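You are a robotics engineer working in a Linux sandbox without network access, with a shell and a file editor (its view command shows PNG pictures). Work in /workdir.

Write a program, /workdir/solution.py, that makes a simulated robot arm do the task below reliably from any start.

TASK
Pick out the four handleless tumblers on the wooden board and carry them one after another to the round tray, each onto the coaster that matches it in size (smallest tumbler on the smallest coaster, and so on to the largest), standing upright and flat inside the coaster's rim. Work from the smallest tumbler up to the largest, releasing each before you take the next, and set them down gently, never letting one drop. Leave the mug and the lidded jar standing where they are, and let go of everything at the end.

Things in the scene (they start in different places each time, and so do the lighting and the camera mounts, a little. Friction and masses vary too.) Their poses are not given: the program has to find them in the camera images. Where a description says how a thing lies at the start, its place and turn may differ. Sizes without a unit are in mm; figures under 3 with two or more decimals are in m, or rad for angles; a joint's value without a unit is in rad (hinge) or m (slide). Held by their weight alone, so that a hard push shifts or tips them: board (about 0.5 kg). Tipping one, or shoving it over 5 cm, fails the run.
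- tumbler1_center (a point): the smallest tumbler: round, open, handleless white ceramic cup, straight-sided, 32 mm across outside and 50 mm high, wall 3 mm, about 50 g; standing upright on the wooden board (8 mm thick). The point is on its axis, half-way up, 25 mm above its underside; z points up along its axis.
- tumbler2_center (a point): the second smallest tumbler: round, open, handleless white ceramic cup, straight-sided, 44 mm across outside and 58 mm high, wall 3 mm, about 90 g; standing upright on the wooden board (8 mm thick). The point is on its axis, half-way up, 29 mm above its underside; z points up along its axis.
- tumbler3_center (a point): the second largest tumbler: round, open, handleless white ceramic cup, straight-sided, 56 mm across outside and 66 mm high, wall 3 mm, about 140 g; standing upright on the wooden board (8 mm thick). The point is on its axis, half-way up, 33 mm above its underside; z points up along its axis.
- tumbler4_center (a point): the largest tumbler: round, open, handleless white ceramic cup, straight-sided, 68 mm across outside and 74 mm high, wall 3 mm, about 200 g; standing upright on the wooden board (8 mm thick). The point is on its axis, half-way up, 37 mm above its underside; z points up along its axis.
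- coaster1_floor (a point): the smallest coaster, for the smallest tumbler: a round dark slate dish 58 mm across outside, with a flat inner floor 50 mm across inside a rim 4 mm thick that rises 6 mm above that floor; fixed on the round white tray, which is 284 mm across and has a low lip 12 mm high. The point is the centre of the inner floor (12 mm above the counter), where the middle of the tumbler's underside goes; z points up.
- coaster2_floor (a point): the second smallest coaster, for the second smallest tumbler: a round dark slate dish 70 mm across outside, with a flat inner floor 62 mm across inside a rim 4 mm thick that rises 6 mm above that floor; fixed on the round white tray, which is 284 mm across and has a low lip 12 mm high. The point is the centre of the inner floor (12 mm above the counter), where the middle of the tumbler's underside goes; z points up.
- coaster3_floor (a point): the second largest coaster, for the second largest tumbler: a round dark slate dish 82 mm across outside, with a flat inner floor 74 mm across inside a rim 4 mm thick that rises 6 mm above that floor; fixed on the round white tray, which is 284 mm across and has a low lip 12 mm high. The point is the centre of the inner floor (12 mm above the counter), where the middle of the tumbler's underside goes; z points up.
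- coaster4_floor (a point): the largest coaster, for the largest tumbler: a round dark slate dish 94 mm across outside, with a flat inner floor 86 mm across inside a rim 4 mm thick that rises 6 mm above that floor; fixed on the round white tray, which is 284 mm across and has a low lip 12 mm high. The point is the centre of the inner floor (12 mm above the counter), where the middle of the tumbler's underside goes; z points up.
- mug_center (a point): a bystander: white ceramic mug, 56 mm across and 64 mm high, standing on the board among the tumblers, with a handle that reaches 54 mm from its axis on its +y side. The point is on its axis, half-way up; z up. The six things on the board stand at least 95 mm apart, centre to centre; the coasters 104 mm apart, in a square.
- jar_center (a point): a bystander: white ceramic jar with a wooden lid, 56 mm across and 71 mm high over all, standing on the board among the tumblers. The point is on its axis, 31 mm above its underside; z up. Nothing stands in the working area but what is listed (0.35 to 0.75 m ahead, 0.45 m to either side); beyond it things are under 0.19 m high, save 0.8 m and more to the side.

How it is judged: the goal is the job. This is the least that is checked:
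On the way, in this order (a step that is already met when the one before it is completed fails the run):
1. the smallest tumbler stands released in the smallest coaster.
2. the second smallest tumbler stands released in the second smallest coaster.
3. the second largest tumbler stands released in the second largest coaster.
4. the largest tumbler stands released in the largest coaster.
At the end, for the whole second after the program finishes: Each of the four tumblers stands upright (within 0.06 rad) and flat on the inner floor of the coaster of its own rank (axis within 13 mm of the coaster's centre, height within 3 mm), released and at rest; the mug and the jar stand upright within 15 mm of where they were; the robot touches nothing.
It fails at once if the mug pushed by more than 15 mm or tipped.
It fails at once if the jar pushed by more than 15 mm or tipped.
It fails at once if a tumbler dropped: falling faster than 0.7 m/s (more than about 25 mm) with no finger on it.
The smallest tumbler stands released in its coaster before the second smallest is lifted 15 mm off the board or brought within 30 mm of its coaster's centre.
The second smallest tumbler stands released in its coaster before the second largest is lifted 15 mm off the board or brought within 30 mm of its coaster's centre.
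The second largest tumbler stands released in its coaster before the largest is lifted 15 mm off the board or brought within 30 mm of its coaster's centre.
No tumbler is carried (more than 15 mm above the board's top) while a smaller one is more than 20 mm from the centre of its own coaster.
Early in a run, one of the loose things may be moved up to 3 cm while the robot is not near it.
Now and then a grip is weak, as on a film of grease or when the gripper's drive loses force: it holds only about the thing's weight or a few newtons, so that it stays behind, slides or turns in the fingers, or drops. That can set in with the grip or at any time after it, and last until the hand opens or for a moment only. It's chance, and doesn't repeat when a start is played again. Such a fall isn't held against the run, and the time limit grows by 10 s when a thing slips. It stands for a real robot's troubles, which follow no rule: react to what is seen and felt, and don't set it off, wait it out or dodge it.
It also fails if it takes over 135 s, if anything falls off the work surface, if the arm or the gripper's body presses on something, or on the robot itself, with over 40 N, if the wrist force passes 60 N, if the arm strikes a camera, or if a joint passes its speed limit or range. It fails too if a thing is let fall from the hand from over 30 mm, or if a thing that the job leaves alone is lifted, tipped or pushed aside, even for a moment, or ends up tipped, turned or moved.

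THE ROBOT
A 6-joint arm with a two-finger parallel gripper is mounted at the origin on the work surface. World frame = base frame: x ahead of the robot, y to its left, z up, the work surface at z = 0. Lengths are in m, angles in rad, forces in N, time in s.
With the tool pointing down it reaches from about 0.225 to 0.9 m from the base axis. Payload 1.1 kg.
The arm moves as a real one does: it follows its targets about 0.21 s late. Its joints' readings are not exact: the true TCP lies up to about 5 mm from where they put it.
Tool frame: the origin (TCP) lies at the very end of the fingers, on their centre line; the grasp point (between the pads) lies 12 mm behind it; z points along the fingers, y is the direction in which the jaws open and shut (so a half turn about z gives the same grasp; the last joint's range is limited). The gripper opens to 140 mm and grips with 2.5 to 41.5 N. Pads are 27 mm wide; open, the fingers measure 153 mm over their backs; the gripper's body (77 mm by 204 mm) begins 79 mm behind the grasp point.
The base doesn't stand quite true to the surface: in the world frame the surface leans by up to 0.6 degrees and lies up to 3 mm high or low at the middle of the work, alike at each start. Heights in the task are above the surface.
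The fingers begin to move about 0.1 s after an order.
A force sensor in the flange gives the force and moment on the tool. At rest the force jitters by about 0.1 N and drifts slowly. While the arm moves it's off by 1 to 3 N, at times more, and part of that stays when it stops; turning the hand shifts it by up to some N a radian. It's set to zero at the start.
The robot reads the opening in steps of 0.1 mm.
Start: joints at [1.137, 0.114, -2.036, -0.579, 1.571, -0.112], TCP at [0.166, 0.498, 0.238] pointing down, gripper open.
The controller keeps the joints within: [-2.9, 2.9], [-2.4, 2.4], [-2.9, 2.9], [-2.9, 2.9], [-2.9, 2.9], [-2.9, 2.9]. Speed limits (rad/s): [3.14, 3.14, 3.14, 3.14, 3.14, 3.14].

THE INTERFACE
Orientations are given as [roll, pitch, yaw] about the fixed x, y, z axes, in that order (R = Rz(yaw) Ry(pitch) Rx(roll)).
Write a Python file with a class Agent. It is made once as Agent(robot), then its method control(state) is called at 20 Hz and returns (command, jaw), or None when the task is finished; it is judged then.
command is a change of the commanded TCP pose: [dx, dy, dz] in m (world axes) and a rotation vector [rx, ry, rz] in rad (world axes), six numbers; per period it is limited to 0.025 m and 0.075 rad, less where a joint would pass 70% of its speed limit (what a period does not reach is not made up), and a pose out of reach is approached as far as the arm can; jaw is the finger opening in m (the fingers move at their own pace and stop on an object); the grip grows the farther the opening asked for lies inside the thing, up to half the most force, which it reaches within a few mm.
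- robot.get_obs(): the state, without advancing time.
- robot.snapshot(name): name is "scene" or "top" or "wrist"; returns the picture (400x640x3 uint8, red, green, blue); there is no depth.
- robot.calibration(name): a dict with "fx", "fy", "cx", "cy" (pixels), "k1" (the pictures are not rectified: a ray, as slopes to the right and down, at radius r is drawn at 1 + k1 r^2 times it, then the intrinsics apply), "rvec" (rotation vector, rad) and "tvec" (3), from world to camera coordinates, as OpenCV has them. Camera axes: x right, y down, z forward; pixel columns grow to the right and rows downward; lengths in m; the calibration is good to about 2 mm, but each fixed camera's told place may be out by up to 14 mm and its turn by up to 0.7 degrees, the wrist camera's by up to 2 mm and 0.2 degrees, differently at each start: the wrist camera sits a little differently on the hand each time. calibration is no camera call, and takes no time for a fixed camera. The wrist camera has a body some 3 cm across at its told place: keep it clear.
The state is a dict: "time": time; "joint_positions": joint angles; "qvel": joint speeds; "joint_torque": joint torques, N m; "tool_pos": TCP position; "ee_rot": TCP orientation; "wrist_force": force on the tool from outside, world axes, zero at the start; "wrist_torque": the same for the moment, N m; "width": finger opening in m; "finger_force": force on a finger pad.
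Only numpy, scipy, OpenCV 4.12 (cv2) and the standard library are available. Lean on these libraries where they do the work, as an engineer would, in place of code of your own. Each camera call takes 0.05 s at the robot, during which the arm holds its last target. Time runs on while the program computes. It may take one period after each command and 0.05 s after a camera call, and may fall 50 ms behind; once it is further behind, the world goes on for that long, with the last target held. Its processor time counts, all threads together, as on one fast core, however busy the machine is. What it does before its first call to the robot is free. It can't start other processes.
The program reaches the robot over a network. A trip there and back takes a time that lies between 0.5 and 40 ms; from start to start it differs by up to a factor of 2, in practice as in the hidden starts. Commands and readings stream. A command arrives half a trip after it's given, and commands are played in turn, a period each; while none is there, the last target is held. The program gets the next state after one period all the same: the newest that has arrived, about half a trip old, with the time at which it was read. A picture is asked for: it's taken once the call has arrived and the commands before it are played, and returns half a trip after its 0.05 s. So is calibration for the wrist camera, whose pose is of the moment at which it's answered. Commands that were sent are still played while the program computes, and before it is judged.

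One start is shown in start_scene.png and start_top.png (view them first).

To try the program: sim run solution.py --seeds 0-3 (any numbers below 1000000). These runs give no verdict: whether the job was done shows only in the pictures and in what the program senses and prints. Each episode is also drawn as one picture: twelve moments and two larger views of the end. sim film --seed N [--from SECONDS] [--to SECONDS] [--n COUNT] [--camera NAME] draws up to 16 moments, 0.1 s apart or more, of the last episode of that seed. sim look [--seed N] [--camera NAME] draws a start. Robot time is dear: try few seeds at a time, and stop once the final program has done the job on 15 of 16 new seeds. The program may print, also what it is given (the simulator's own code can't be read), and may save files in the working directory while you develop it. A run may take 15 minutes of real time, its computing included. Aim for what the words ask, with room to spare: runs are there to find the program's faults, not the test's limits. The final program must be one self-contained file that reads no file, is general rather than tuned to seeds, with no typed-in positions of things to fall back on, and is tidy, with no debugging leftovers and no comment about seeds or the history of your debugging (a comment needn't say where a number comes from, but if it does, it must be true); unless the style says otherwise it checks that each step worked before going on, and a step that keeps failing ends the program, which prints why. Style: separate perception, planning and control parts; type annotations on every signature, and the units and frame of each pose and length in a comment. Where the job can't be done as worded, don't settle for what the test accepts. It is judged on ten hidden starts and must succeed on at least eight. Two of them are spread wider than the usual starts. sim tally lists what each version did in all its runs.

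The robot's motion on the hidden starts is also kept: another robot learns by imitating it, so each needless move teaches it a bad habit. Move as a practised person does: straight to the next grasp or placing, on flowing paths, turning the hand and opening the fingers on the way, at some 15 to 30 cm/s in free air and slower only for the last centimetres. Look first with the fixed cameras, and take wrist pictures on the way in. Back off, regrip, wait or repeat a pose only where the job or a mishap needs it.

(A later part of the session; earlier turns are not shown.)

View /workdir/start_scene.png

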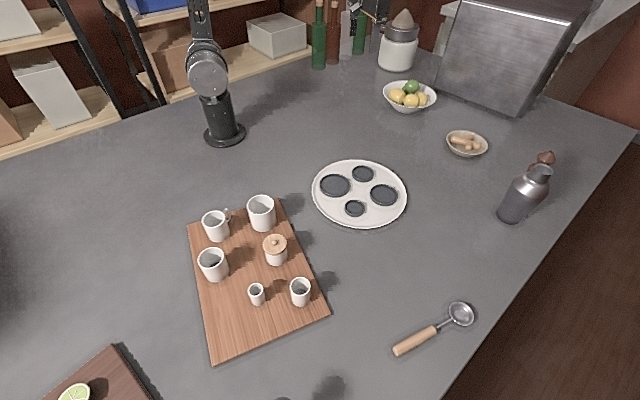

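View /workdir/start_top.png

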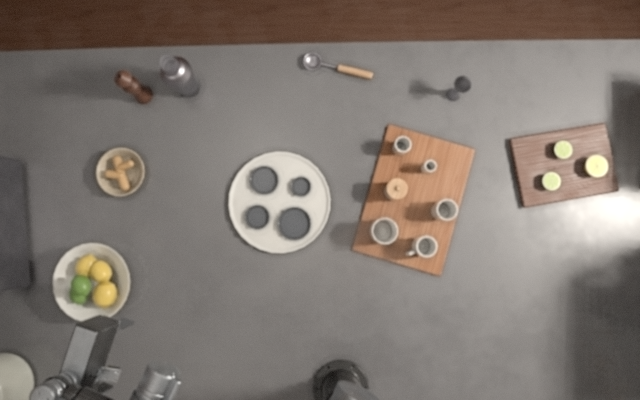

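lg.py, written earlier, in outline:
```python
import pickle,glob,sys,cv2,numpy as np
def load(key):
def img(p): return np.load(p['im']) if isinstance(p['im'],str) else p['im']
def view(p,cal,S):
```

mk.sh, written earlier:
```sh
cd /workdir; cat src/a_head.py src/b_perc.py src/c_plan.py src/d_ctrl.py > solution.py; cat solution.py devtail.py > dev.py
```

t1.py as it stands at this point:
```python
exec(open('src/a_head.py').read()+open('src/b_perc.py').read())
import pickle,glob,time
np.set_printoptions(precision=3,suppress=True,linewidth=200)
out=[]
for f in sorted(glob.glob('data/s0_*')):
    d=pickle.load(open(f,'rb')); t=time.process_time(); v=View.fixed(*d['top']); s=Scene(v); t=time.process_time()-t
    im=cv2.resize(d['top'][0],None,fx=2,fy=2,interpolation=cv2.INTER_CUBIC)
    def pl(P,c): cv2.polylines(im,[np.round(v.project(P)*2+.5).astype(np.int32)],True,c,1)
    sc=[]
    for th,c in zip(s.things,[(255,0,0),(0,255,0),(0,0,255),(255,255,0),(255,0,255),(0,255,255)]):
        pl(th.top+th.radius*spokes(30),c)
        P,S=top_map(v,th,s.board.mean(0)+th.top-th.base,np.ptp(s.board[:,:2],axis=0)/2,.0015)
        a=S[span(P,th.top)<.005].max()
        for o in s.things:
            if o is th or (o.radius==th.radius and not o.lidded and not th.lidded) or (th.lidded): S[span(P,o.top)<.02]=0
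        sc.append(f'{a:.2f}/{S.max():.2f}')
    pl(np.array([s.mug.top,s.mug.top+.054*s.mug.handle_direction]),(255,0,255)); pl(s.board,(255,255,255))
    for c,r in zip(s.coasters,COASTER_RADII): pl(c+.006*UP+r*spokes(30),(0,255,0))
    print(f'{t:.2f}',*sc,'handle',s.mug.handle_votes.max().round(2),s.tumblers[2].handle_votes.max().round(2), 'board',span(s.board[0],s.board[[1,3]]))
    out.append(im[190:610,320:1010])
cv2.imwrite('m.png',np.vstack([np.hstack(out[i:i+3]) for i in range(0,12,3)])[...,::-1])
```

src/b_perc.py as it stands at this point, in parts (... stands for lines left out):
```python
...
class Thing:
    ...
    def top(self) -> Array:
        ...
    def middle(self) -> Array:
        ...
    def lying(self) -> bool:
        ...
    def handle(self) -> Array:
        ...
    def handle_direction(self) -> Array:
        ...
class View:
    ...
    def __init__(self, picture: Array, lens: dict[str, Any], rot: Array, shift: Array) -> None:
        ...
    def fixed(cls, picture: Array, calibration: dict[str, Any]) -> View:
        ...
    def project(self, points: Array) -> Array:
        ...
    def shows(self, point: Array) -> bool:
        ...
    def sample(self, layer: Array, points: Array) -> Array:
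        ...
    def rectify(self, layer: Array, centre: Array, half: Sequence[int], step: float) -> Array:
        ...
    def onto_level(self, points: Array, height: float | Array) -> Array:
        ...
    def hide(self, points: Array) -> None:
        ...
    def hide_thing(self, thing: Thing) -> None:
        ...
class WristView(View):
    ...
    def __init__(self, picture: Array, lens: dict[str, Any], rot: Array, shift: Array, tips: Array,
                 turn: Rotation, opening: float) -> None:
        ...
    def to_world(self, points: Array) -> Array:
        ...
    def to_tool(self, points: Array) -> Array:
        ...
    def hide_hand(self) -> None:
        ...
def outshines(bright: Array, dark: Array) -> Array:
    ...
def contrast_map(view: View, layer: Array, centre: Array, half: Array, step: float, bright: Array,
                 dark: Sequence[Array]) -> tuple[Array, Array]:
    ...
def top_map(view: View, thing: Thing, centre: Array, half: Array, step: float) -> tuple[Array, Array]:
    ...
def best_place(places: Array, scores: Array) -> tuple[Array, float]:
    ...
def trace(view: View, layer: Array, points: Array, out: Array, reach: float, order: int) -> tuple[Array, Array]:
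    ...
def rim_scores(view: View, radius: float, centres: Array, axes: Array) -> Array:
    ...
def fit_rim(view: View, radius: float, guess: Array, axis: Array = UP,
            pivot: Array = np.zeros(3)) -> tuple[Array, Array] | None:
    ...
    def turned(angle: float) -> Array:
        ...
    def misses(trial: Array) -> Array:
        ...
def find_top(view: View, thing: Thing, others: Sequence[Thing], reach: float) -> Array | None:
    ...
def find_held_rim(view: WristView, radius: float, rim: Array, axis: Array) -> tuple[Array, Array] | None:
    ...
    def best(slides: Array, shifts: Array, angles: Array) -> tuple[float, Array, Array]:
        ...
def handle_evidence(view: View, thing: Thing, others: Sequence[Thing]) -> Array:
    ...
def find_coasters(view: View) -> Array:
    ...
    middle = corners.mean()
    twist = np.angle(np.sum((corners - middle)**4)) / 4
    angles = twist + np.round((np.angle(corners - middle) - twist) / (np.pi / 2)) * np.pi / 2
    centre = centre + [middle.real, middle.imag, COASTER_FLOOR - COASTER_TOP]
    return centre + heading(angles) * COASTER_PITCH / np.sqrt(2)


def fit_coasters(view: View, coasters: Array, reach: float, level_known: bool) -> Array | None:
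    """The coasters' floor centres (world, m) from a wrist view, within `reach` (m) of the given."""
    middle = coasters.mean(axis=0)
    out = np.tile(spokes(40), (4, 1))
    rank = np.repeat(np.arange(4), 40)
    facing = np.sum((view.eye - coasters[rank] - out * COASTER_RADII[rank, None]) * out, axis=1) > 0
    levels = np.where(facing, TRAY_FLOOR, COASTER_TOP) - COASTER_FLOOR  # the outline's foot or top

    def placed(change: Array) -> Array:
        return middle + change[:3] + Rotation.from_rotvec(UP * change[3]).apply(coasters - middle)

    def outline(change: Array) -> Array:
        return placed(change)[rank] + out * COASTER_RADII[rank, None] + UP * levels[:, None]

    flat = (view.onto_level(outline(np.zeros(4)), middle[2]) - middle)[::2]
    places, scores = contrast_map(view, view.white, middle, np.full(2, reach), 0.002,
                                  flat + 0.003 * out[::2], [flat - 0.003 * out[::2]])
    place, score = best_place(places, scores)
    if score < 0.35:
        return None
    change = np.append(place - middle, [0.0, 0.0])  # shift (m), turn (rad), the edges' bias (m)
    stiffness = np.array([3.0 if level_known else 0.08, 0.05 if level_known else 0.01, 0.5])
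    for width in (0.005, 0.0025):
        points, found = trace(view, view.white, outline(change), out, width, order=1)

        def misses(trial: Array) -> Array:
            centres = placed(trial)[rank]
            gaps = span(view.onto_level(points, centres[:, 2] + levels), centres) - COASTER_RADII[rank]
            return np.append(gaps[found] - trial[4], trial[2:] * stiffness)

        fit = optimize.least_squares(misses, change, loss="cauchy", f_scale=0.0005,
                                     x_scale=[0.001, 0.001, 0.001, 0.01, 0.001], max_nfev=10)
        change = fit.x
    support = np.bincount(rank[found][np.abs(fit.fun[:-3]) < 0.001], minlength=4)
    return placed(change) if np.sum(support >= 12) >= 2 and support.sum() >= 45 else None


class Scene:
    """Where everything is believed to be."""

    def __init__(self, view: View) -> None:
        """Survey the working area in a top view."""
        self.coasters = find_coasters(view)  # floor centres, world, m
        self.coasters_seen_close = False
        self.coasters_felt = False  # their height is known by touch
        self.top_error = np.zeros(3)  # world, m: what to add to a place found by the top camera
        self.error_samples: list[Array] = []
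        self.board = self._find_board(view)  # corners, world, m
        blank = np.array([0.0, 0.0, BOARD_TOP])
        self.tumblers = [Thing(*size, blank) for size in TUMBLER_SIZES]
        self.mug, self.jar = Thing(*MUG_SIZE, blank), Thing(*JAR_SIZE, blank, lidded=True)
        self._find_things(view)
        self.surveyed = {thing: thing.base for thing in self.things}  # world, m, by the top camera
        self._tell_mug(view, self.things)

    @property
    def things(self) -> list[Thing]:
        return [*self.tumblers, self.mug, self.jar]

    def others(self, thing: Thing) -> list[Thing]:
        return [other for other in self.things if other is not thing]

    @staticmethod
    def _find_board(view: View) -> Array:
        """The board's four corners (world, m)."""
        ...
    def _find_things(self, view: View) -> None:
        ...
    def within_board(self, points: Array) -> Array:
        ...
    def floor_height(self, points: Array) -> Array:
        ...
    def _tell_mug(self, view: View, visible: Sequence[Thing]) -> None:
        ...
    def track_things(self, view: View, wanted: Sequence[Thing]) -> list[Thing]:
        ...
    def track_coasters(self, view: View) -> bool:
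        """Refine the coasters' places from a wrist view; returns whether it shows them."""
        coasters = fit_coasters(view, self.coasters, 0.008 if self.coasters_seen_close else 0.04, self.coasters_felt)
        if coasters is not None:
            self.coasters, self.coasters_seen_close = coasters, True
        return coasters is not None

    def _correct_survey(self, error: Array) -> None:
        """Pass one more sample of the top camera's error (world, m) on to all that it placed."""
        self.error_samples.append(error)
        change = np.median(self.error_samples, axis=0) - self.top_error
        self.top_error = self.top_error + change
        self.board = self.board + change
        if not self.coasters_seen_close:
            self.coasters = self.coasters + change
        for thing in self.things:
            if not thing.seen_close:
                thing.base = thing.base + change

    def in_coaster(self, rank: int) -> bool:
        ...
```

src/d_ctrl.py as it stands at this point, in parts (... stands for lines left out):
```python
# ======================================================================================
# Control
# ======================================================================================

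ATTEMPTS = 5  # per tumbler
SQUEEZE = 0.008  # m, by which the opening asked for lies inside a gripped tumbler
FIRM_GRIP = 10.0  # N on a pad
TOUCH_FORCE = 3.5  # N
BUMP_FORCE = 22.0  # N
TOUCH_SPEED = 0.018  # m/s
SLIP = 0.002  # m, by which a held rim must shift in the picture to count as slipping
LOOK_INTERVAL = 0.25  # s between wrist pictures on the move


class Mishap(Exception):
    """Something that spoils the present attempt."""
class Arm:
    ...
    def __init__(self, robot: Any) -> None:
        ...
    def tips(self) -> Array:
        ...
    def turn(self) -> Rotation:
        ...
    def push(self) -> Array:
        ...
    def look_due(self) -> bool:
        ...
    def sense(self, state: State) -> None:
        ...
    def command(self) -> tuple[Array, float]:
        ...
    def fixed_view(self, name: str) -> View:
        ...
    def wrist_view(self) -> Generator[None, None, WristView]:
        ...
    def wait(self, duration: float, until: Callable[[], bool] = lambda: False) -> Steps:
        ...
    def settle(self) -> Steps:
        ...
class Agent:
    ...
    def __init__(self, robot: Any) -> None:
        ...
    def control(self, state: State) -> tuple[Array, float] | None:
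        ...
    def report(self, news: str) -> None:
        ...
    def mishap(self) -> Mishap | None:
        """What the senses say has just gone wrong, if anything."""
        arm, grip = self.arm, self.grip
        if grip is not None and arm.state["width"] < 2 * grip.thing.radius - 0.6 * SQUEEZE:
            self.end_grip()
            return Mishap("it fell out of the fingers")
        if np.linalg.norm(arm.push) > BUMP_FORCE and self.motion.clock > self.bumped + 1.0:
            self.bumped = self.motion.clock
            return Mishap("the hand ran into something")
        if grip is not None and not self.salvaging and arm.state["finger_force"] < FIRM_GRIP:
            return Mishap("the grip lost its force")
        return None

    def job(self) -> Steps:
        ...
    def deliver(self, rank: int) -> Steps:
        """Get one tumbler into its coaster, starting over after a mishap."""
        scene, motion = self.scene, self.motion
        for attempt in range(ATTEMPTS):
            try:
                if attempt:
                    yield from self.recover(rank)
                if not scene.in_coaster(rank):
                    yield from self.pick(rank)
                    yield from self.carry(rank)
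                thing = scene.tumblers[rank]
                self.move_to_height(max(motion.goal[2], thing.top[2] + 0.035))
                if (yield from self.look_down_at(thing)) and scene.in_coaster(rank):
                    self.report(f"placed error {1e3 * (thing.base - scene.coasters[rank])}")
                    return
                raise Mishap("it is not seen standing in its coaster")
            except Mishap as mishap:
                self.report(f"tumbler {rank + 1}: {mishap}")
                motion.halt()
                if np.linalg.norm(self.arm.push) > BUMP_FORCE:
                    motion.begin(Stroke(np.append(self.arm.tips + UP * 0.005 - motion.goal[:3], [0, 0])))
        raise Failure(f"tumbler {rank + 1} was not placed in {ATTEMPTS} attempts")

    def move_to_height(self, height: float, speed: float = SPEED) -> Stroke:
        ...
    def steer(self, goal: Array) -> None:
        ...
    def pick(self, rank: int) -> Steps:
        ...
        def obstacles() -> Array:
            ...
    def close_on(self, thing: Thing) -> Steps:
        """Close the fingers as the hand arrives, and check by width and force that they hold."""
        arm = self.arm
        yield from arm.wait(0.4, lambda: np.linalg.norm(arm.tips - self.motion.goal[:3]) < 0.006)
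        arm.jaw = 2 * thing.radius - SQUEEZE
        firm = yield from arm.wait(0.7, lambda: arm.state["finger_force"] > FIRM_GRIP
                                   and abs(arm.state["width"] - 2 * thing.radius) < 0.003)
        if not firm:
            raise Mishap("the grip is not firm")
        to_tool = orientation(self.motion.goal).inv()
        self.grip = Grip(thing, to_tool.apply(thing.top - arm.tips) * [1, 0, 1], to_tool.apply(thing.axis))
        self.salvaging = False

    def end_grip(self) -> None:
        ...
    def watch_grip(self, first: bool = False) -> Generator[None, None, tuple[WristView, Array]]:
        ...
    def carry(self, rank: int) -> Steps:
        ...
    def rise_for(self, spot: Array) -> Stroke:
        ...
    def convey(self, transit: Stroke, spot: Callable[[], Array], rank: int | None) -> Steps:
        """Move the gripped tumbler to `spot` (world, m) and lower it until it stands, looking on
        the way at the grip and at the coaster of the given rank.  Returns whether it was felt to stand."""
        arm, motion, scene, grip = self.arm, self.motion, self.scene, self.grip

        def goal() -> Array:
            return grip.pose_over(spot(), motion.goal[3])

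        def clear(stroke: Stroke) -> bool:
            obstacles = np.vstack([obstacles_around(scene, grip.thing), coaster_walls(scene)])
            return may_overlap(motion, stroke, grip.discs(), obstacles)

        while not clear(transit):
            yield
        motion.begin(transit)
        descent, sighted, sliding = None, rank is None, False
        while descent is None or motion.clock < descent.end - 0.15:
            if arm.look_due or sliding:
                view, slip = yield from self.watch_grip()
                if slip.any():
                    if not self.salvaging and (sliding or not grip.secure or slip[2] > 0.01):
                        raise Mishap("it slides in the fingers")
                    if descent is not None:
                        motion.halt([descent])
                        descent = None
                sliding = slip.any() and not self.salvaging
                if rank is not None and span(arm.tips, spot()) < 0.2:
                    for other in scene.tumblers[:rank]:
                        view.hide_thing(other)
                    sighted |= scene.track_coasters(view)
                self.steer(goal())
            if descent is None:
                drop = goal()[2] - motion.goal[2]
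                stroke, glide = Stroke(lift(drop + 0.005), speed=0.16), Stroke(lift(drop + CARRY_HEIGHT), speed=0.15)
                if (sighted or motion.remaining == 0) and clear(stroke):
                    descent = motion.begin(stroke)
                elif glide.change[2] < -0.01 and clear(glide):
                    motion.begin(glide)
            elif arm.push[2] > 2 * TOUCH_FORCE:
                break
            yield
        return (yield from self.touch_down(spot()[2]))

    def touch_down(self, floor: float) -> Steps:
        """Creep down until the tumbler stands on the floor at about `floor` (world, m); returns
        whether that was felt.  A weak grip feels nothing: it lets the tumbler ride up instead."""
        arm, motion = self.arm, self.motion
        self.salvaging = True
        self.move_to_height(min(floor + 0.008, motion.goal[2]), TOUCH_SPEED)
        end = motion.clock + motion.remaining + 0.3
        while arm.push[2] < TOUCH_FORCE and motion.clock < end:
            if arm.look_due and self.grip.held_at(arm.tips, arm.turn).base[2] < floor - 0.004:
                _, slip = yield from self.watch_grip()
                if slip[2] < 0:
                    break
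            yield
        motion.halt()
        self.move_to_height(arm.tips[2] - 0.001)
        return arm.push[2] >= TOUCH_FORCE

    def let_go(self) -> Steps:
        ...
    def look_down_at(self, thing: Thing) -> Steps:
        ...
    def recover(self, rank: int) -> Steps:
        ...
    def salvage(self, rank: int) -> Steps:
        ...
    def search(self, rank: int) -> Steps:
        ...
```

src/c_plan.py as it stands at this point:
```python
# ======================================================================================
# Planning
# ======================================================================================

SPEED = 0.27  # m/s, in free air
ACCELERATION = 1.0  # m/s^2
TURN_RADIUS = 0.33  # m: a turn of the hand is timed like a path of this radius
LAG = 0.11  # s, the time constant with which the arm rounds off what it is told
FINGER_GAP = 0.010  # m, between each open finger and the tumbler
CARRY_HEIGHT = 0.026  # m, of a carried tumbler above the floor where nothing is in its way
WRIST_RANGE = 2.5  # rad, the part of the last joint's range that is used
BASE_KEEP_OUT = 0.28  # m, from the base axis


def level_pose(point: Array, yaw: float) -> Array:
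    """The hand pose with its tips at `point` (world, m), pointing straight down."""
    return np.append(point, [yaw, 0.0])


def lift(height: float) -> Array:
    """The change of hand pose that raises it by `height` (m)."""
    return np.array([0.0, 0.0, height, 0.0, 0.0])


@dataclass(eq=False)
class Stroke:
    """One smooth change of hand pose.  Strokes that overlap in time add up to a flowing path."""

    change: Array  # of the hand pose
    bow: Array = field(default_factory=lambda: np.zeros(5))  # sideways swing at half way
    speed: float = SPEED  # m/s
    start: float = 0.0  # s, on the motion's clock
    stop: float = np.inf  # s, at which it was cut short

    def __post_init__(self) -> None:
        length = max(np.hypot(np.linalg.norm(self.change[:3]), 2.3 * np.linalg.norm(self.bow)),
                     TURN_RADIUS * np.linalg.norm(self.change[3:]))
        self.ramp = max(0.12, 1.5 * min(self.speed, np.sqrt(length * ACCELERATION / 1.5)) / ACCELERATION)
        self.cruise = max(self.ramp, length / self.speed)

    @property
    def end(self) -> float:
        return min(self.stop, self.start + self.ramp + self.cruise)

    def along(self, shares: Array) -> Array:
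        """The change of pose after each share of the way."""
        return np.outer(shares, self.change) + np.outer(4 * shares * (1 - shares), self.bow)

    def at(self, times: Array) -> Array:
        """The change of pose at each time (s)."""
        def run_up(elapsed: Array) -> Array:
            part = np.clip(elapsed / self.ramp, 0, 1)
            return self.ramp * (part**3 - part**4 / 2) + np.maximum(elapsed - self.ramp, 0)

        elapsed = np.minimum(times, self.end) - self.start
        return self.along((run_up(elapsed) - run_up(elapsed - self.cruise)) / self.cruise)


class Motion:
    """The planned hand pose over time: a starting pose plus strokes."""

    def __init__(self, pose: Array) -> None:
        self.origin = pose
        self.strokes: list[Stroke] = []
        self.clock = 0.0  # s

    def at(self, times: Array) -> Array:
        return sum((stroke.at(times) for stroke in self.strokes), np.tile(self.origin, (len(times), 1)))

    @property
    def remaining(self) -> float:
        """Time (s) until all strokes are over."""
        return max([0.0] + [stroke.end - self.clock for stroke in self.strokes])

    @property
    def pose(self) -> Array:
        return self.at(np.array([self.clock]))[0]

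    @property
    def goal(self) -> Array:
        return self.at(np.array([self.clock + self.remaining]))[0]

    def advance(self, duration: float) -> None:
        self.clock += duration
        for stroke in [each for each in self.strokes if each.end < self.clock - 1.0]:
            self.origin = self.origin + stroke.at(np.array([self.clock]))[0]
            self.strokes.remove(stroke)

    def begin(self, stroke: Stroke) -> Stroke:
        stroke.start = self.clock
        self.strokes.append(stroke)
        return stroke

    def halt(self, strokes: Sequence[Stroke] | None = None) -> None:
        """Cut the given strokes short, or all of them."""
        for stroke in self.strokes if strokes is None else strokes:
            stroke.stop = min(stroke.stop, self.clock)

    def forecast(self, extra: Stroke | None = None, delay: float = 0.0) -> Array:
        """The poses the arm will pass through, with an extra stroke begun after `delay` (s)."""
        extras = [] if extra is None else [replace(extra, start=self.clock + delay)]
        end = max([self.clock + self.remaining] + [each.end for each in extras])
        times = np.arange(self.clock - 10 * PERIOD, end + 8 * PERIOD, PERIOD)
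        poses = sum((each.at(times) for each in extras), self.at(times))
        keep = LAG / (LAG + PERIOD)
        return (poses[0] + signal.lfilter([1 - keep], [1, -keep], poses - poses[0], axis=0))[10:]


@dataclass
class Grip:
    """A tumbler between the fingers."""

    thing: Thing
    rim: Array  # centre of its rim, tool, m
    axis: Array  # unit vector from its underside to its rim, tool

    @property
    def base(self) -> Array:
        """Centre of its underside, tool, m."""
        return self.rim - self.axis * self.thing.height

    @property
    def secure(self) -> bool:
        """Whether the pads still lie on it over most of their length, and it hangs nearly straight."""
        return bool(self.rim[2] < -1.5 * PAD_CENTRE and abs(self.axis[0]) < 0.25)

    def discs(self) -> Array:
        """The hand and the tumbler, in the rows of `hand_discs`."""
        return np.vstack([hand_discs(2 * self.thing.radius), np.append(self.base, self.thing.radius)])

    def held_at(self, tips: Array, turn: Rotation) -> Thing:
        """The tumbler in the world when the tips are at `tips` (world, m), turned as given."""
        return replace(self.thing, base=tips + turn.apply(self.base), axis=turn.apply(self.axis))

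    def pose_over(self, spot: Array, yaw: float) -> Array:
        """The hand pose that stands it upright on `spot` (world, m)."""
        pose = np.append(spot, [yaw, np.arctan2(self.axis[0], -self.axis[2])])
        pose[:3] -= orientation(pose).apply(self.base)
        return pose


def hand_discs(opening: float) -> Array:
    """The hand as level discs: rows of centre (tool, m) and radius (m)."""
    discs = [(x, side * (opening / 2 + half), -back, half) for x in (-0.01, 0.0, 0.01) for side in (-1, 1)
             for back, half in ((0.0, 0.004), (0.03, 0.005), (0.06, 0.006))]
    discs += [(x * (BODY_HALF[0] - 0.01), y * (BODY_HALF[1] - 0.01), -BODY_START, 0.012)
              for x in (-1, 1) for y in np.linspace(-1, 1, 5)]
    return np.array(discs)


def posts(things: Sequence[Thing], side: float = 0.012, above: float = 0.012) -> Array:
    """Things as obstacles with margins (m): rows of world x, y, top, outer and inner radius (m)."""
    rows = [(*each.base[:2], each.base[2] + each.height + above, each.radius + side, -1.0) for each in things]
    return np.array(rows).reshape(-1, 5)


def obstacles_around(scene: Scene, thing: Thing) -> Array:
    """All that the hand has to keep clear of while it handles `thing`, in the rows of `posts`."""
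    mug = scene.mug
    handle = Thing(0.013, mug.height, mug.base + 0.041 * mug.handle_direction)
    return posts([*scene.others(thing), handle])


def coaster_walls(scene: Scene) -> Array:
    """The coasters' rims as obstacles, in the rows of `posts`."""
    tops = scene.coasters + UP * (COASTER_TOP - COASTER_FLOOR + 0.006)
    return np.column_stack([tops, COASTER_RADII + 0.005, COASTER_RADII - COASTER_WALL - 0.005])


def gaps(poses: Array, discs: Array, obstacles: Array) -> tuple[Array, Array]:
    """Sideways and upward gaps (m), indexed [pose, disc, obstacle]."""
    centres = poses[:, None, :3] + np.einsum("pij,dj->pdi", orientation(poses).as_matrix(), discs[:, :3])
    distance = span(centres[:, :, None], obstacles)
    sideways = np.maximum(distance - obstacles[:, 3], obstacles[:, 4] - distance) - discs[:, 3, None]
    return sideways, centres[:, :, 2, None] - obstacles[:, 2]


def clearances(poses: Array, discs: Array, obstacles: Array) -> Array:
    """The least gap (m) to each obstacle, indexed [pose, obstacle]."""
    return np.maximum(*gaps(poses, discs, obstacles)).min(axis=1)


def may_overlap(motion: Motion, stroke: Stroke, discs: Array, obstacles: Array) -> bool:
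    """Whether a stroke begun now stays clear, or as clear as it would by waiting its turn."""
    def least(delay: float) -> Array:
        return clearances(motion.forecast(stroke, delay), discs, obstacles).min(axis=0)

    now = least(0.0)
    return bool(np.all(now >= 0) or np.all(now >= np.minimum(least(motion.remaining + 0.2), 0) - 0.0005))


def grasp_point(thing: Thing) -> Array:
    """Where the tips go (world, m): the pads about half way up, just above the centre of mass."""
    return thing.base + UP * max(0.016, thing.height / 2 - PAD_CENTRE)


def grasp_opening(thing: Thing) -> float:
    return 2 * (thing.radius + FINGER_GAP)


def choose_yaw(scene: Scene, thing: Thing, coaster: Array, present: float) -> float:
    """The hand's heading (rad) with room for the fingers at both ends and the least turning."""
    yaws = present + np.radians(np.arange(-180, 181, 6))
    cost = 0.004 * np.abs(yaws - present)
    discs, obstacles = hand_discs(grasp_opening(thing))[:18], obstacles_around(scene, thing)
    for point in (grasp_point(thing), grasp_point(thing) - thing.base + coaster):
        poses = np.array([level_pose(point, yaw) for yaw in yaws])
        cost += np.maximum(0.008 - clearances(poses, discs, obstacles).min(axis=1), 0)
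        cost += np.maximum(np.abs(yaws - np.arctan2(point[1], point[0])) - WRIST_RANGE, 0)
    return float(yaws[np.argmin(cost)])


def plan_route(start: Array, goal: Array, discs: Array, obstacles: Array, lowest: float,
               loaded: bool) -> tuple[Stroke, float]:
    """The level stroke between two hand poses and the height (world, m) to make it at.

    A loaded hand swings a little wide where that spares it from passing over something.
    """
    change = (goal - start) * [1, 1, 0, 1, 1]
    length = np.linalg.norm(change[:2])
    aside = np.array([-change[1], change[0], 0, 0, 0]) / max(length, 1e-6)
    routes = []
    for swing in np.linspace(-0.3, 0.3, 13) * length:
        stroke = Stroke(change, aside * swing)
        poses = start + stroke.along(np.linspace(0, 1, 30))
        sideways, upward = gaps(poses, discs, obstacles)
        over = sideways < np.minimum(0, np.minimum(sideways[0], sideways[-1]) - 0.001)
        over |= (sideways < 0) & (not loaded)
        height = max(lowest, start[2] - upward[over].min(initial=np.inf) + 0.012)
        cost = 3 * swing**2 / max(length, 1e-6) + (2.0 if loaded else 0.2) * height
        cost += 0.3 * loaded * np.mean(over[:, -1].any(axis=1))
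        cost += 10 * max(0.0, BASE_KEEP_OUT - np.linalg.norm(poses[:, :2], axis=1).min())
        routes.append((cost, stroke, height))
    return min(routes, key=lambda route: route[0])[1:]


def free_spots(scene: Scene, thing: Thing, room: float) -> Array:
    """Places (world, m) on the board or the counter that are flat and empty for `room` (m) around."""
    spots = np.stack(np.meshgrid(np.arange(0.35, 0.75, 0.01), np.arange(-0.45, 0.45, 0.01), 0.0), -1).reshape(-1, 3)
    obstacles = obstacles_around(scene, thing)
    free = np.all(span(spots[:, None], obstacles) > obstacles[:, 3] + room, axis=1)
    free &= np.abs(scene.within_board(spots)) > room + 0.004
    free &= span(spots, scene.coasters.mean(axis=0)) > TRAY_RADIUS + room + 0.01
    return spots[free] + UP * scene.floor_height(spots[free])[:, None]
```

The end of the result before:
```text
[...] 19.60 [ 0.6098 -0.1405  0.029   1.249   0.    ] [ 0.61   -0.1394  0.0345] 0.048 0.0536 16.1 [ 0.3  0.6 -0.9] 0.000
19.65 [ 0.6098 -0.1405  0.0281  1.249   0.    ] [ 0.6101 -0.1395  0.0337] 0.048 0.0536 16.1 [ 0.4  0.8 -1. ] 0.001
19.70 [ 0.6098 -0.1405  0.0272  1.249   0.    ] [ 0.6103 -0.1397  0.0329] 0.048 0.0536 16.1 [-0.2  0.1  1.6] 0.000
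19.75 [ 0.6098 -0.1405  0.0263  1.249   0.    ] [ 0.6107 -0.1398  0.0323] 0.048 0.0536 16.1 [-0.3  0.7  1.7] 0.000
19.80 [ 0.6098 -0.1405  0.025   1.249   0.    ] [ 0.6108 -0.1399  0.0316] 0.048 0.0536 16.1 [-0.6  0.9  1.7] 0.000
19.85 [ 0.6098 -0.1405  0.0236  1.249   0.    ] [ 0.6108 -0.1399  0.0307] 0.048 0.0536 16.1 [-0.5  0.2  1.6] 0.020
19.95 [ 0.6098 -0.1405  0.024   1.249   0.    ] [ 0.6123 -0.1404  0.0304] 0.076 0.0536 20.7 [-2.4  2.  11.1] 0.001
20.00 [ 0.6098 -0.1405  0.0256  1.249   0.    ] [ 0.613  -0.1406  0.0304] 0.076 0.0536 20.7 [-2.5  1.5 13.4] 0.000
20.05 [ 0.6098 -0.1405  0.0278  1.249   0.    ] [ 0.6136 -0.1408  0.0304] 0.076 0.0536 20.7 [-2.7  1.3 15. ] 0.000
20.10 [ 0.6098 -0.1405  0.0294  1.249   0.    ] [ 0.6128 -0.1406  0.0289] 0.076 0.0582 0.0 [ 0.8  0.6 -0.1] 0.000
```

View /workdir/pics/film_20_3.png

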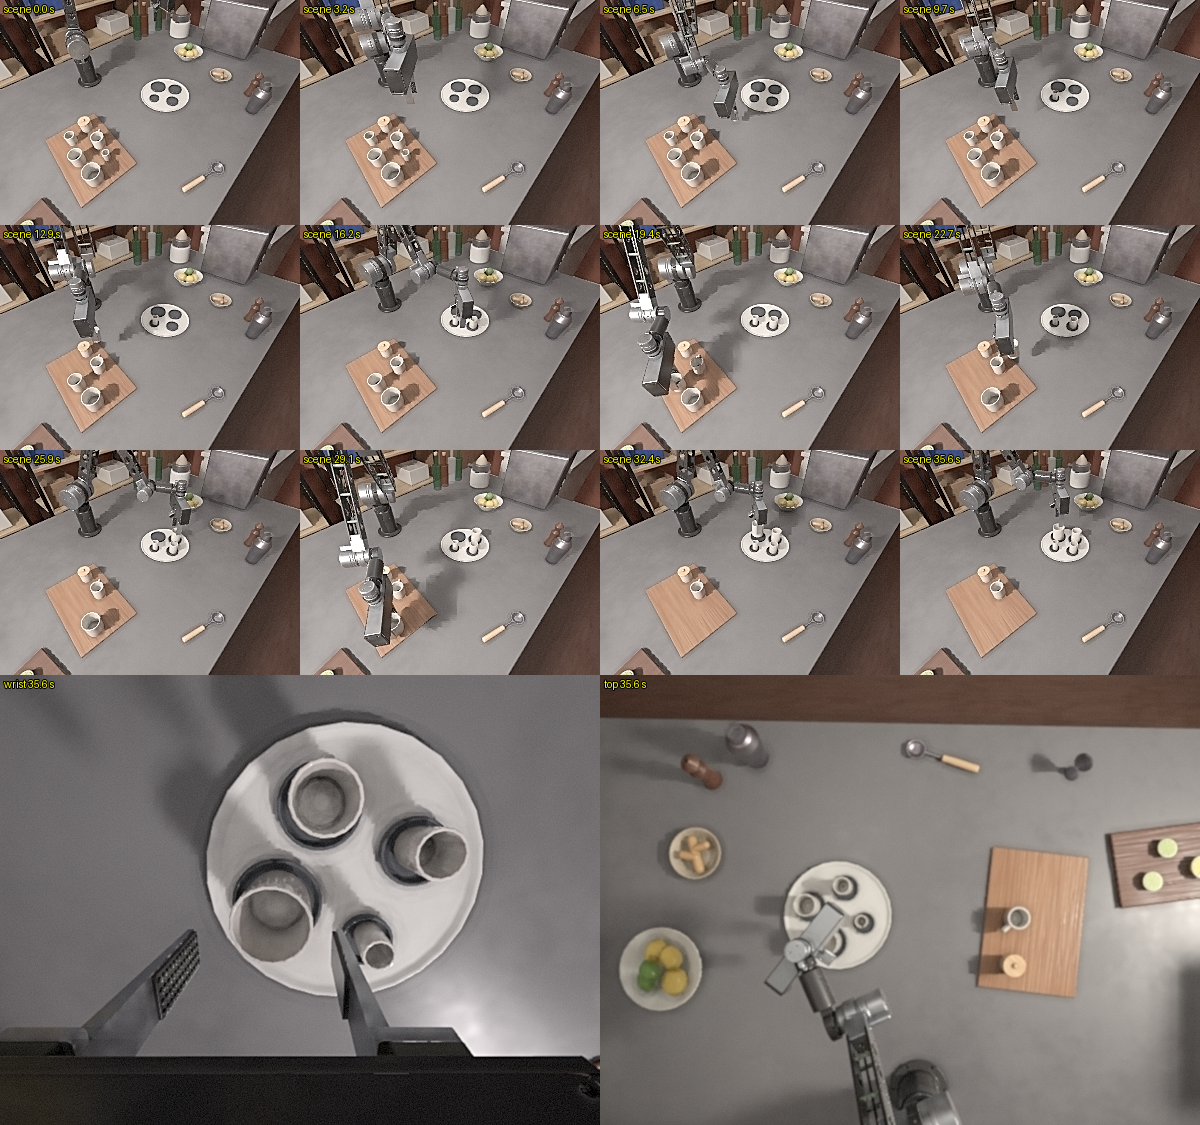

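```bash
cd /workdir; cat > t5.py <<'E'
from lg import *
for key in sys.argv[1:]:
    rows,pics,cal,S=load(key); last=None; print(key)
    for st,pose,jaw,cpu,rim,th,co,_ in rows:
        if co is not None and (last is None or np.abs(co-last).max()>1e-5):
            m=co.mean(0); print(f"{st['time']:.2f} d={span(st['tool_pos'],m):.3f} z={st['tool_pos'][2]:.3f}",(1e3*m).round(1),round(np.degrees(np.arctan2(*(co[0]-m)[1::-1])),1)); last=co
E
python3 t5.py 2562443 2091202;  python3 lg.py 2091202 18.2 20.5 >/dev/null; cp m.png m1.png;python3 lg.py 2562443 6.4 8.5 >/dev/null
```

View /workdir/m1.png

View /workdir/m.png

```text
2562443
0.00 d=0.399 z=0.238 [448.  215.8  12. ] -105.4
2.86 d=0.284 z=0.239 [441.9 223.8   9. ] -105.3
6.53 d=0.262 z=0.056 [442.8 221.7  12. ] -105.5
6.78 d=0.195 z=0.056 [443.3 221.1  12.2] -105.4
7.03 d=0.131 z=0.056 [443.4 221.4  10.1] -105.4
7.28 d=0.084 z=0.055 [443.5 221.6   9.2] -105.4
7.97 d=0.071 z=0.028 [443.5 221.6  10.3] -105.4
13.70 d=0.196 z=0.121 [442.8 221.7  10.3] -105.3
13.95 d=0.135 z=0.106 [443.3 221.1  10.4] -105.4
14.20 d=0.085 z=0.072 [445.2 221.8  10.4] -105.4
15.00 d=0.074 z=0.025 [445.2 221.8   9.6] -105.4
23.88 d=0.090 z=0.113 [443.8 220.5  10.3] -105.5
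24.12 d=0.034 z=0.112 [445.8 221.3  10.4] -105.8
24.38 d=0.050 z=0.087 [445.4 220.8  10.4] -105.6
25.18 d=0.074 z=0.029 [445.4 220.8   9.3] -105.6
31.64 d=0.160 z=0.111 [442.6 221.8   9.4] -105.5
31.89 d=0.100 z=0.111 [443.5 221.2   9.5] -105.3
32.14 d=0.062 z=0.102 [444.4 220.6  10. ] -105.3
32.95 d=0.072 z=0.036 [444.4 220.6  10.3] -105.3
2091202
0.00 d=0.709 z=0.238 [ 529.6 -111.6   12. ] -106.4
1.28 d=0.545 z=0.239 [ 536.3 -113.1    5.6] -106.4
5.41 d=0.080 z=0.049 [ 537.3 -119.9    8.2] -105.8
5.66 d=0.022 z=0.049 [ 536.3 -119.2    9.8] -105.4
5.91 d=0.057 z=0.048 [ 536.8 -117.5    7.2] -105.9
6.66 d=0.073 z=0.023 [ 536.8 -117.5    9.4] -105.9
12.78 d=0.235 z=0.055 [ 536.  -116.1   12.7] -105.7
13.03 d=0.170 z=0.055 [ 536.1 -117.    12.7] -105.8
13.28 d=0.104 z=0.055 [ 536.2 -117.4   13.4] -105.7
14.18 d=0.073 z=0.027 [ 536.2 -117.4    8.9] -105.7
19.00 d=0.070 z=0.060 [ 538.4 -121.1   13.3] -105.6
26.62 d=0.075 z=0.037 [ 538.4 -121.1   10.4] -105.6
```

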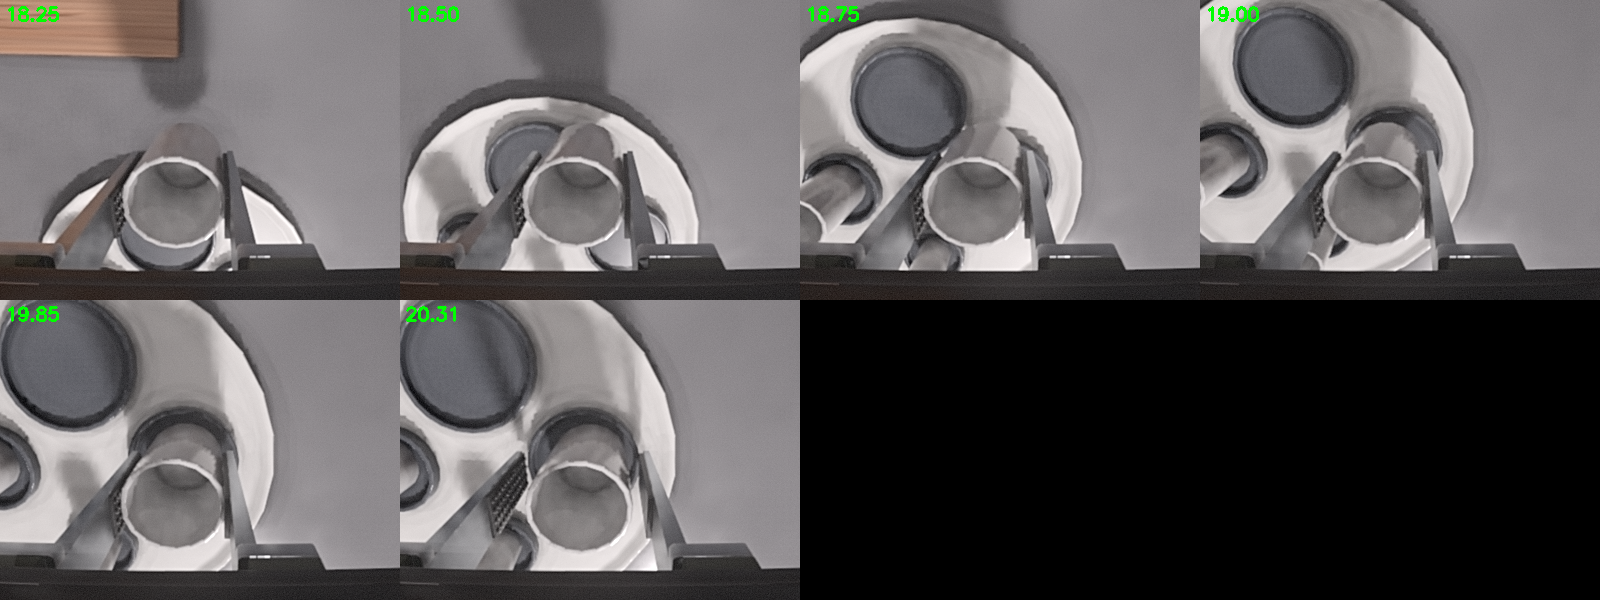

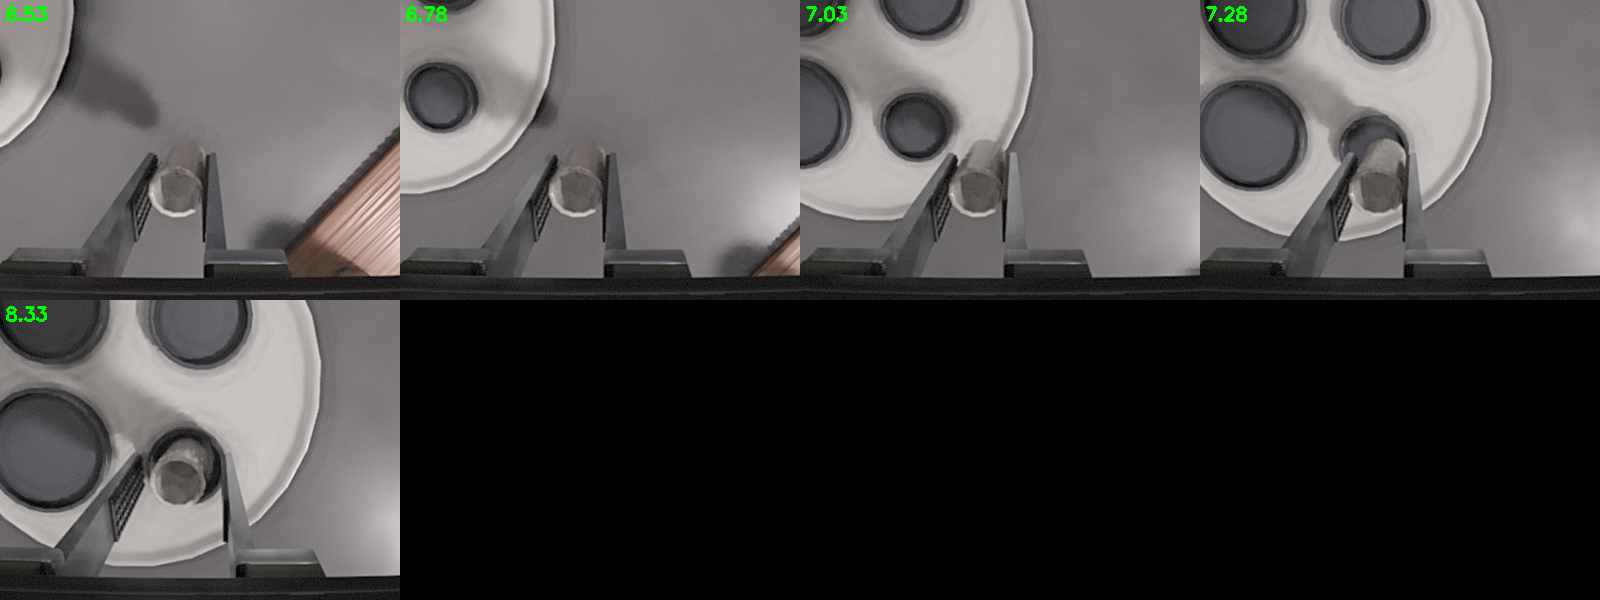

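```bash
cd /workdir; python3 - <<'E'
s=open('src/b_perc.py').read()
i=s.index('def fit_coasters'); j=s.index('class Scene')
s=s[:i]+'''def fit_coasters(view: View, coasters: Array, reach: float, level_known: bool) -> tuple[Array, float] | None:
    """The coasters' floor centres (world, m) from a wrist view, within `reach` (m) of the given
    ones, and the share of their outlines that bears this out."""
    middle = coasters.mean(axis=0)
    out, rank = np.tile(spokes(40), (4, 1)), np.repeat(np.arange(4), 40)
    facing = np.sum((view.eye - coasters[rank] - out * COASTER_RADII[rank, None]) * out, axis=1) > 0
    levels = np.where(facing, TRAY_FLOOR, COASTER_TOP) - COASTER_FLOOR  # the outline's foot or top

    def placed(change: Array) -> Array:
        shift = change[:3] * [1, 1, not level_known]
        return middle + shift + Rotation.from_rotvec(UP * change[3]).apply(coasters - middle)

    def outline(change: Array) -> Array:
        return placed(change)[rank] + out * COASTER_RADII[rank, None] + UP * levels[:, None]

    around = view.sample(view.white, (outline(np.zeros(4)) + 0.012 * out)[None])
    if np.isfinite(around).sum() < 40:
        return None
    layer = np.minimum(view.white, np.nanpercentile(around, 85) - 0.35)  # evens out shadows on the tray
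    flat = (view.onto_level(outline(np.zeros(4)), middle[2]) - middle)[::2]
    place, score = best_place(*contrast_map(view, layer, middle, np.full(2, reach), 0.002,
                                            flat + 0.003 * out[::2], [flat - 0.003 * out[::2]]))
    if score < 0.3:
        return None
    change = np.append(place - middle, [0.0, 0.0])  # shift (m), turn (rad), the edges' bias (m)
    for width in (0.005, 0.0025):
        points, found = trace(view, layer, outline(change), out, width, order=1)

        def misses(trial: Array) -> Array:
            centres = placed(trial)[rank]
            errors = span(view.onto_level(points, centres[:, 2] + levels), centres) - COASTER_RADII[rank]
            return np.append(errors[found] - trial[4], trial[2:] * [0.08, 0.02, 0.5])

        fit = optimize.least_squares(misses, change, loss="cauchy", f_scale=0.0005,
                                     x_scale=[0.001, 0.001, 0.001, 0.01, 0.001], max_nfev=10)
        change = fit.x
    support = np.bincount(rank[found][np.abs(fit.fun[:-3]) < 0.001], minlength=4)
    if np.sum(support >= 10) < 2 or support.sum() < 40:
        return None
    return placed(change), support.sum() / len(rank)


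'''+s[j:]
i=s.index('        coasters = fit_coasters'); j=s.index('    def _correct_survey')
s=s[:i]+'''        fit = fit_coasters(view, self.coasters, 0.012 if self.coasters_seen_close else 0.04, self.coasters_felt)
        if fit is None:
            return False
        coasters, support = fit
        self.coasters_weight = 0.5 * self.coasters_weight + support**2
        self.coasters = self.coasters + (coasters - self.coasters) * support**2 / self.coasters_weight
        return True

'''+s[j:]
s=s.replace("        self.coasters_seen_close = False\n","        self.coasters_weight = 0.0  # of the wrist views that have gone into them\n")
s=s.replace('''    def others(self''','''    @property
    def coasters_seen_close(self) -> bool:
        return self.coasters_weight > 0

    def others(self''')
open('src/b_perc.py','w').write(s)
E
sh mk.sh; cat > t6.py <<'E'
from lg import *
for key in sys.argv[1:]:
    rows,pics,cal,S=load(key); print(key); co=rows[-1][6]; none=0;n=0
    for p in pics:
        if p['n']!='wrist' or p['row']>=len(rows): continue
        st,pose,jaw,cpu,rim,th,_,_=rows[p['row']-1]
        if rim is None: continue
        v,tips,turn=view(p,cal,S); k=int(round((st['width']-.031)/.012))
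        n+=1; f=find_held_rim(v,TUMBLER_SIZES[k][0],rim,-UP); none+=f is None
        if span(tips,co[k])>.2: continue
        v.hide_hand(); v.hide_thing(Grip(Thing(*TUMBLER_SIZES[k],0),rim,-UP).held_at(tips,turn))
        for j in range(k): v.hide_thing(Thing(*TUMBLER_SIZES[j],th[j]))
        o=f"{p['t']:.2f} {k} d={span(tips,co[k]):.3f} "
        for lk in (False,True):
            f=fit_coasters(v,co,.012,lk); o+=' None' if f is None else f" {(1e3*f[0].mean(0)).round(1)} {f[1]:.2f}"
        print(o)
    print('held none',none,n)
E
python3 t6.py 2562443 2091202 3108193
```

```text
2562443
6.53 0 d=0.195  [442.7 222.3  11.3] 0.42 [442.3 223.1  10.3] 0.42
6.78 0 d=0.128  [443.2 221.6  11.5] 0.68 [442.8 222.3  10.3] 0.67
7.03 0 d=0.062  [443.3 222.2   9.2] 0.84 [444.1 221.4  10.3] 0.81
7.28 0 d=0.012  [444.4 222.9   8.8] 0.71 [444.7 222.3  10.3] 0.76
13.70 1 d=0.194  [441.8 225.7   5.4] 0.37 [443.2 222.3  10.3] 0.40
13.95 1 d=0.127  [444.3 222.4  10.6] 0.66 [444.2 222.5  10.3] 0.65
14.20 1 d=0.062  [444.2 220.9   9.8] 0.67 [444.5 220.8  10.3] 0.66
23.88 2 d=0.153  [443.  221.2   7.2] 0.59 [444.1 220.9  10.3] 0.62
24.12 2 d=0.086  [445.6 221.4  10.1] 0.46 [445.8 221.3  10.3] 0.46
24.38 2 d=0.026  [446.2 222.9  12.1] 0.30 [445.6 221.8  10.3] 0.28
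31.64 3 d=0.187  [442.  223.5   6.9] 0.53 [443.2 221.9  10.3] 0.50
31.89 3 d=0.120  [443.5 222.    8.7] 0.53 [444.1 222.8  10.3] 0.51
32.15 3 d=0.050  [444.8 222.4  11.4] 0.44 [444.7 222.4  10.3] 0.44
held none 0 49
2091202
5.41 0 d=0.149  [ 537.5 -119.7    8.8] 0.39 [ 537.5 -118.7   10.4] 0.42
5.66 0 d=0.081  [ 536.8 -118.9   10.5] 0.55 [ 536.8 -118.9   10.4] 0.56
5.91 0 d=0.021  [ 536.4 -118.5    9.3] 0.56 [ 536.9 -118.5   10.4] 0.56
12.78 1 d=0.169  [ 536.6 -117.2   11.2] 0.64 [ 537.1 -117.9   10.4] 0.64
13.03 1 d=0.104  [ 536.6 -117.6   11.1] 0.74 [ 537.  -118.1   10.4] 0.74
13.28 1 d=0.037  [ 536.4 -117.6   12. ] 0.63 [ 536.7 -118.3   10.4] 0.58
18.25 2 d=0.169  None None
18.50 2 d=0.102  None None
18.75 2 d=0.039  [ 539.7 -119.3   13.8] 0.36 [ 538.  -119.7   10.4] 0.34
19.00 2 d=0.009  [ 539.3 -119.9   13.7] 0.49 [ 538.  -120.3   10.4] 0.47
19.85 2 d=0.002  [ 539.  -120.    12.7] 0.42 [ 537.9 -119.9   10.4] 0.44
24.77 3 d=0.199  None None
25.02 3 d=0.132  None None
25.27 3 d=0.063  None None
25.52 3 d=0.014  None None
25.77 3 d=0.003  None None
held none 0 42
3108193
6.30 0 d=0.166  [418.3 255.5   7.5] 0.34 [418.4 255.4   7.9] 0.33
6.55 0 d=0.100  [418.9 256.1   8.2] 0.59 [418.9 256.2   7.9] 0.59
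6.80 0 d=0.036  [419.3 255.1   8.3] 0.72 [419.1 255.    7.9] 0.74
13.27 1 d=0.138  [417.7 257.7   3.3] 0.29 [417.9 256.1   7.9] 0.28
13.52 1 d=0.071  [419.2 256.7   9.1] 0.40 [418.8 256.9   7.9] 0.38
13.77 1 d=0.015  [419.3 255.9   8. ] 0.47 [419.4 255.8   7.9] 0.47
20.69 2 d=0.144  [419.2 256.1   1.5] 0.49 [416.  256.6   7.9] 0.45
20.94 2 d=0.076  [418.5 256.3   7.8] 0.60 [418.4 256.4   7.9] 0.59
28.37 3 d=0.157  None None
28.62 3 d=0.089  None None
28.87 3 d=0.024  None None
29.12 3 d=0.003  [419.2 254.   10. ] 0.29 [418.6 253.3   7.9] 0.29
held none 0 46
```

```bash
cd /workdir; python3 - <<'E'
s=open('src/d_ctrl.py').read()
s=s.replace("SQUEEZE = 0.008","SQUEEZE = 0.012").replace("0.6 * SQUEEZE","0.7 * SQUEEZE").replace('2 * thing.radius) < 0.003)','2 * thing.radius) < 0.005)')
s=s.replace("TOUCH_SPEED = 0.018","TOUCH_SPEED = 0.015").replace("BUMP_FORCE = 22.0","BUMP_FORCE = 25.0").replace("TOUCH_FORCE = 3.5","TOUCH_FORCE = 3.0")
s=s.replace('''        motion.halt()
        self.move_to_height(arm.tips[2] - 0.001)
''','''        motion.rest_at(arm.tips[2] - 0.0015)
''')
s=s.replace("descent, sighted, sliding = None, rank is None, False","descent, sighted, sliding = None, rank is None or scene.coasters_felt, False")
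open('src/d_ctrl.py','w').write(s)
s=open('src/c_plan.py').read()
s=s.replace('''    def forecast(''','''    def rest_at(self, height: float) -> None:
        """Stop at once with the tips at `height` (world, m), which takes the load off a contact."""
        self.halt()
        self.origin = self.origin + lift(height - self.pose[2])

    def forecast(''')
open('src/c_plan.py','w').write(s)
E
cat > inject.py <<'E'


import random as _rnd
_Logged = Agent
class Agent(_Logged):
    """Test harness: lets a tumbler go in mid-carry."""
    def __init__(s, robot):
        super().__init__(robot); s.plan = {k: _rnd.uniform(0.8, 2.0) for k in _rnd.sample(range(4), NDROP)}; s.t0 = None; s.open = 0
    def control(s, st):
        out = super().control(st)
        if out is None: return out
        g = s.grip
        if g is None: s.t0 = None
        else:
            k = s.scene.tumblers.index(g.thing); s.t0 = s.t0 or st['time']
            if k in s.plan and st['time'] - s.t0 > s.plan[k] and st['tool_pos'][2] > MINZ and not s.salvaging:
                del s.plan[k]; s.open = 4; s.w = st['width'] + .003; print(f"INJECT {st['time']:.2f} cup {k+1}", st['tool_pos'])
        if s.open:
            s.open -= 1; return out[0], s.w
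        return out
_Logged2 = Agent
class Agent(_Logged2):
    def mishap(s):
        m = super().mishap()
        return None if m is not None and 'force' in str(m) and (s.open or s.arm.state['finger_force'] == 0) else m
NDROP, MINZ = 4, 0.075
E
cat >> mk.sh <<'E'
cat dev.py inject.py > devdrop.py
E
sh mk.sh; rm data/r_*; sim run devdrop.py --seeds 6-9
```

```text
seed 6: ran (38.25 s, 0.29 s of it while the program computed)
  peaks (forces smoothed over 0.04 s; joint_speed as a share of its limit): {'wrist_N': 7.74, 'joint_speed': 0.44}
  printed:
    log /workdir/data/r_1799224917121110514.pkl
    INJECT 4.52 cup 1 [0.4897 0.1393 0.0963]
      4.82 s  slip [-1.3725 -0.3079 37.72  ] [-0.  0. -1.]
      4.82 s  tumbler 1: it slides in the fingers
      5.02 s  tumbler 1: it fell out of the fingers
      8.07 s  search [0.5141 0.0712 0.0459] 0.997290849685669
     12.15 s  touch True -0.2 xy [0.8099 0.5882]
     12.55 s  placed error [ 1.67   -0.583  -1.2904]
     12.55 s  tumbler 1 stands in its coaster
     16.97 s  touch True 5.1 xy [0.424  1.4251]
     17.88 s  placed error [-1.5295  1.4667 -0.4269]
     17.88 s  tumbler 2 stands in its coaster
     22.99 s  touch True -0.2 xy [1.0251 0.6275]
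     23.90 s  placed error [1.6407 1.0043 1.5738]
     23.90 s  tumbler 3 stands in its coaster
    INJECT 28.07 cup 4 [0.4162 0.1322 0.1142]
     28.57 s  tumbler 4: it fell out of the fingers
     31.32 s  search [0.4691 0.0695 0.0699] 0.7861034870147705
     35.75 s  touch True 0.1 xy [0.9454 0.6368]
     36.65 s  placed error [1.4828 0.1484 1.9826]
     36.65 s  tumbler 4 stands in its coaster
seed 7: ran (11.13 s, 0.11 s of it while the program computed)
  peaks (forces smoothed over 0.04 s; joint_speed as a share of its limit): {'wrist_N': 2.97, 'joint_speed': 0.24}
  printed:
    log /workdir/data/r_1799224917118492632.pkl
    INJECT 6.28 cup 1 [ 0.5041 -0.1988  0.0846]
      6.58 s  slip [-2.3686  0.0973 43.4404] [-0.  0. -1.]
      6.58 s  tumbler 1: it slides in the fingers
      6.78 s  tumbler 1: it fell out of the fingers
      9.83 s  search [ 0.5512 -0.1498  0.0464] 0.4089789390563965
    Stopped: lost
seed 8: ran (27.21 s, 0.28 s of it while the program computed)
  peaks (forces smoothed over 0.04 s; joint_speed as a share of its limit): {'wrist_N': 10.27, 'joint_speed': 0.24}
  printed:
    log /workdir/data/r_1799224917124929546.pkl
      6.95 s  touch True -0.6 xy [1.1135 0.4204]
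      7.35 s  placed error [ 2.9619 -1.2676  4.0628]
      7.35 s  tumbler 1 stands in its coaster
     12.42 s  touch True 5.3 xy [0.7972 1.5109]
     13.32 s  placed error [-5.0198  2.1558  2.8183]
     13.32 s  tumbler 2 stands in its coaster
     19.08 s  touch True -0.4 xy [0.698  0.7905]
     19.99 s  placed error [0.8896 0.6949 1.0706]
     19.99 s  tumbler 3 stands in its coaster
     24.65 s  touch True -0.6 xy [0.6087 0.6782]
     25.61 s  placed error [1.0794 0.3378 0.6381]
     25.61 s  tumbler 4 stands in its coaster
seed 9: ran (10.92 s, 0.08 s of it while the program computed)
  peaks (forces smoothed over 0.04 s; joint_speed as a share of its limit): {'wrist_N': 4.12, 'joint_speed': 0.23}
  printed:
    log /workdir/data/r_1799224917097402177.pkl
    INJECT 6.10 cup 1 [ 0.5279 -0.1024  0.0987]
      6.31 s  slip [0.5536 0.2346 2.6062] [ 0.  0. -1.]
      6.56 s  tumbler 1: it fell out of the fingers
      9.62 s  search [ 0.4573 -0.0284  0.0473] 0.375040203332901
    Stopped: lost
seed 6 drawn, picture: /workdir/pics/film_24_6.png
seed 7 drawn, picture: /workdir/pics/film_24_7.png
seed 8 drawn, picture: /workdir/pics/film_24_8.png
seed 9 drawn, picture: /workdir/pics/film_24_9.png
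4 run
```

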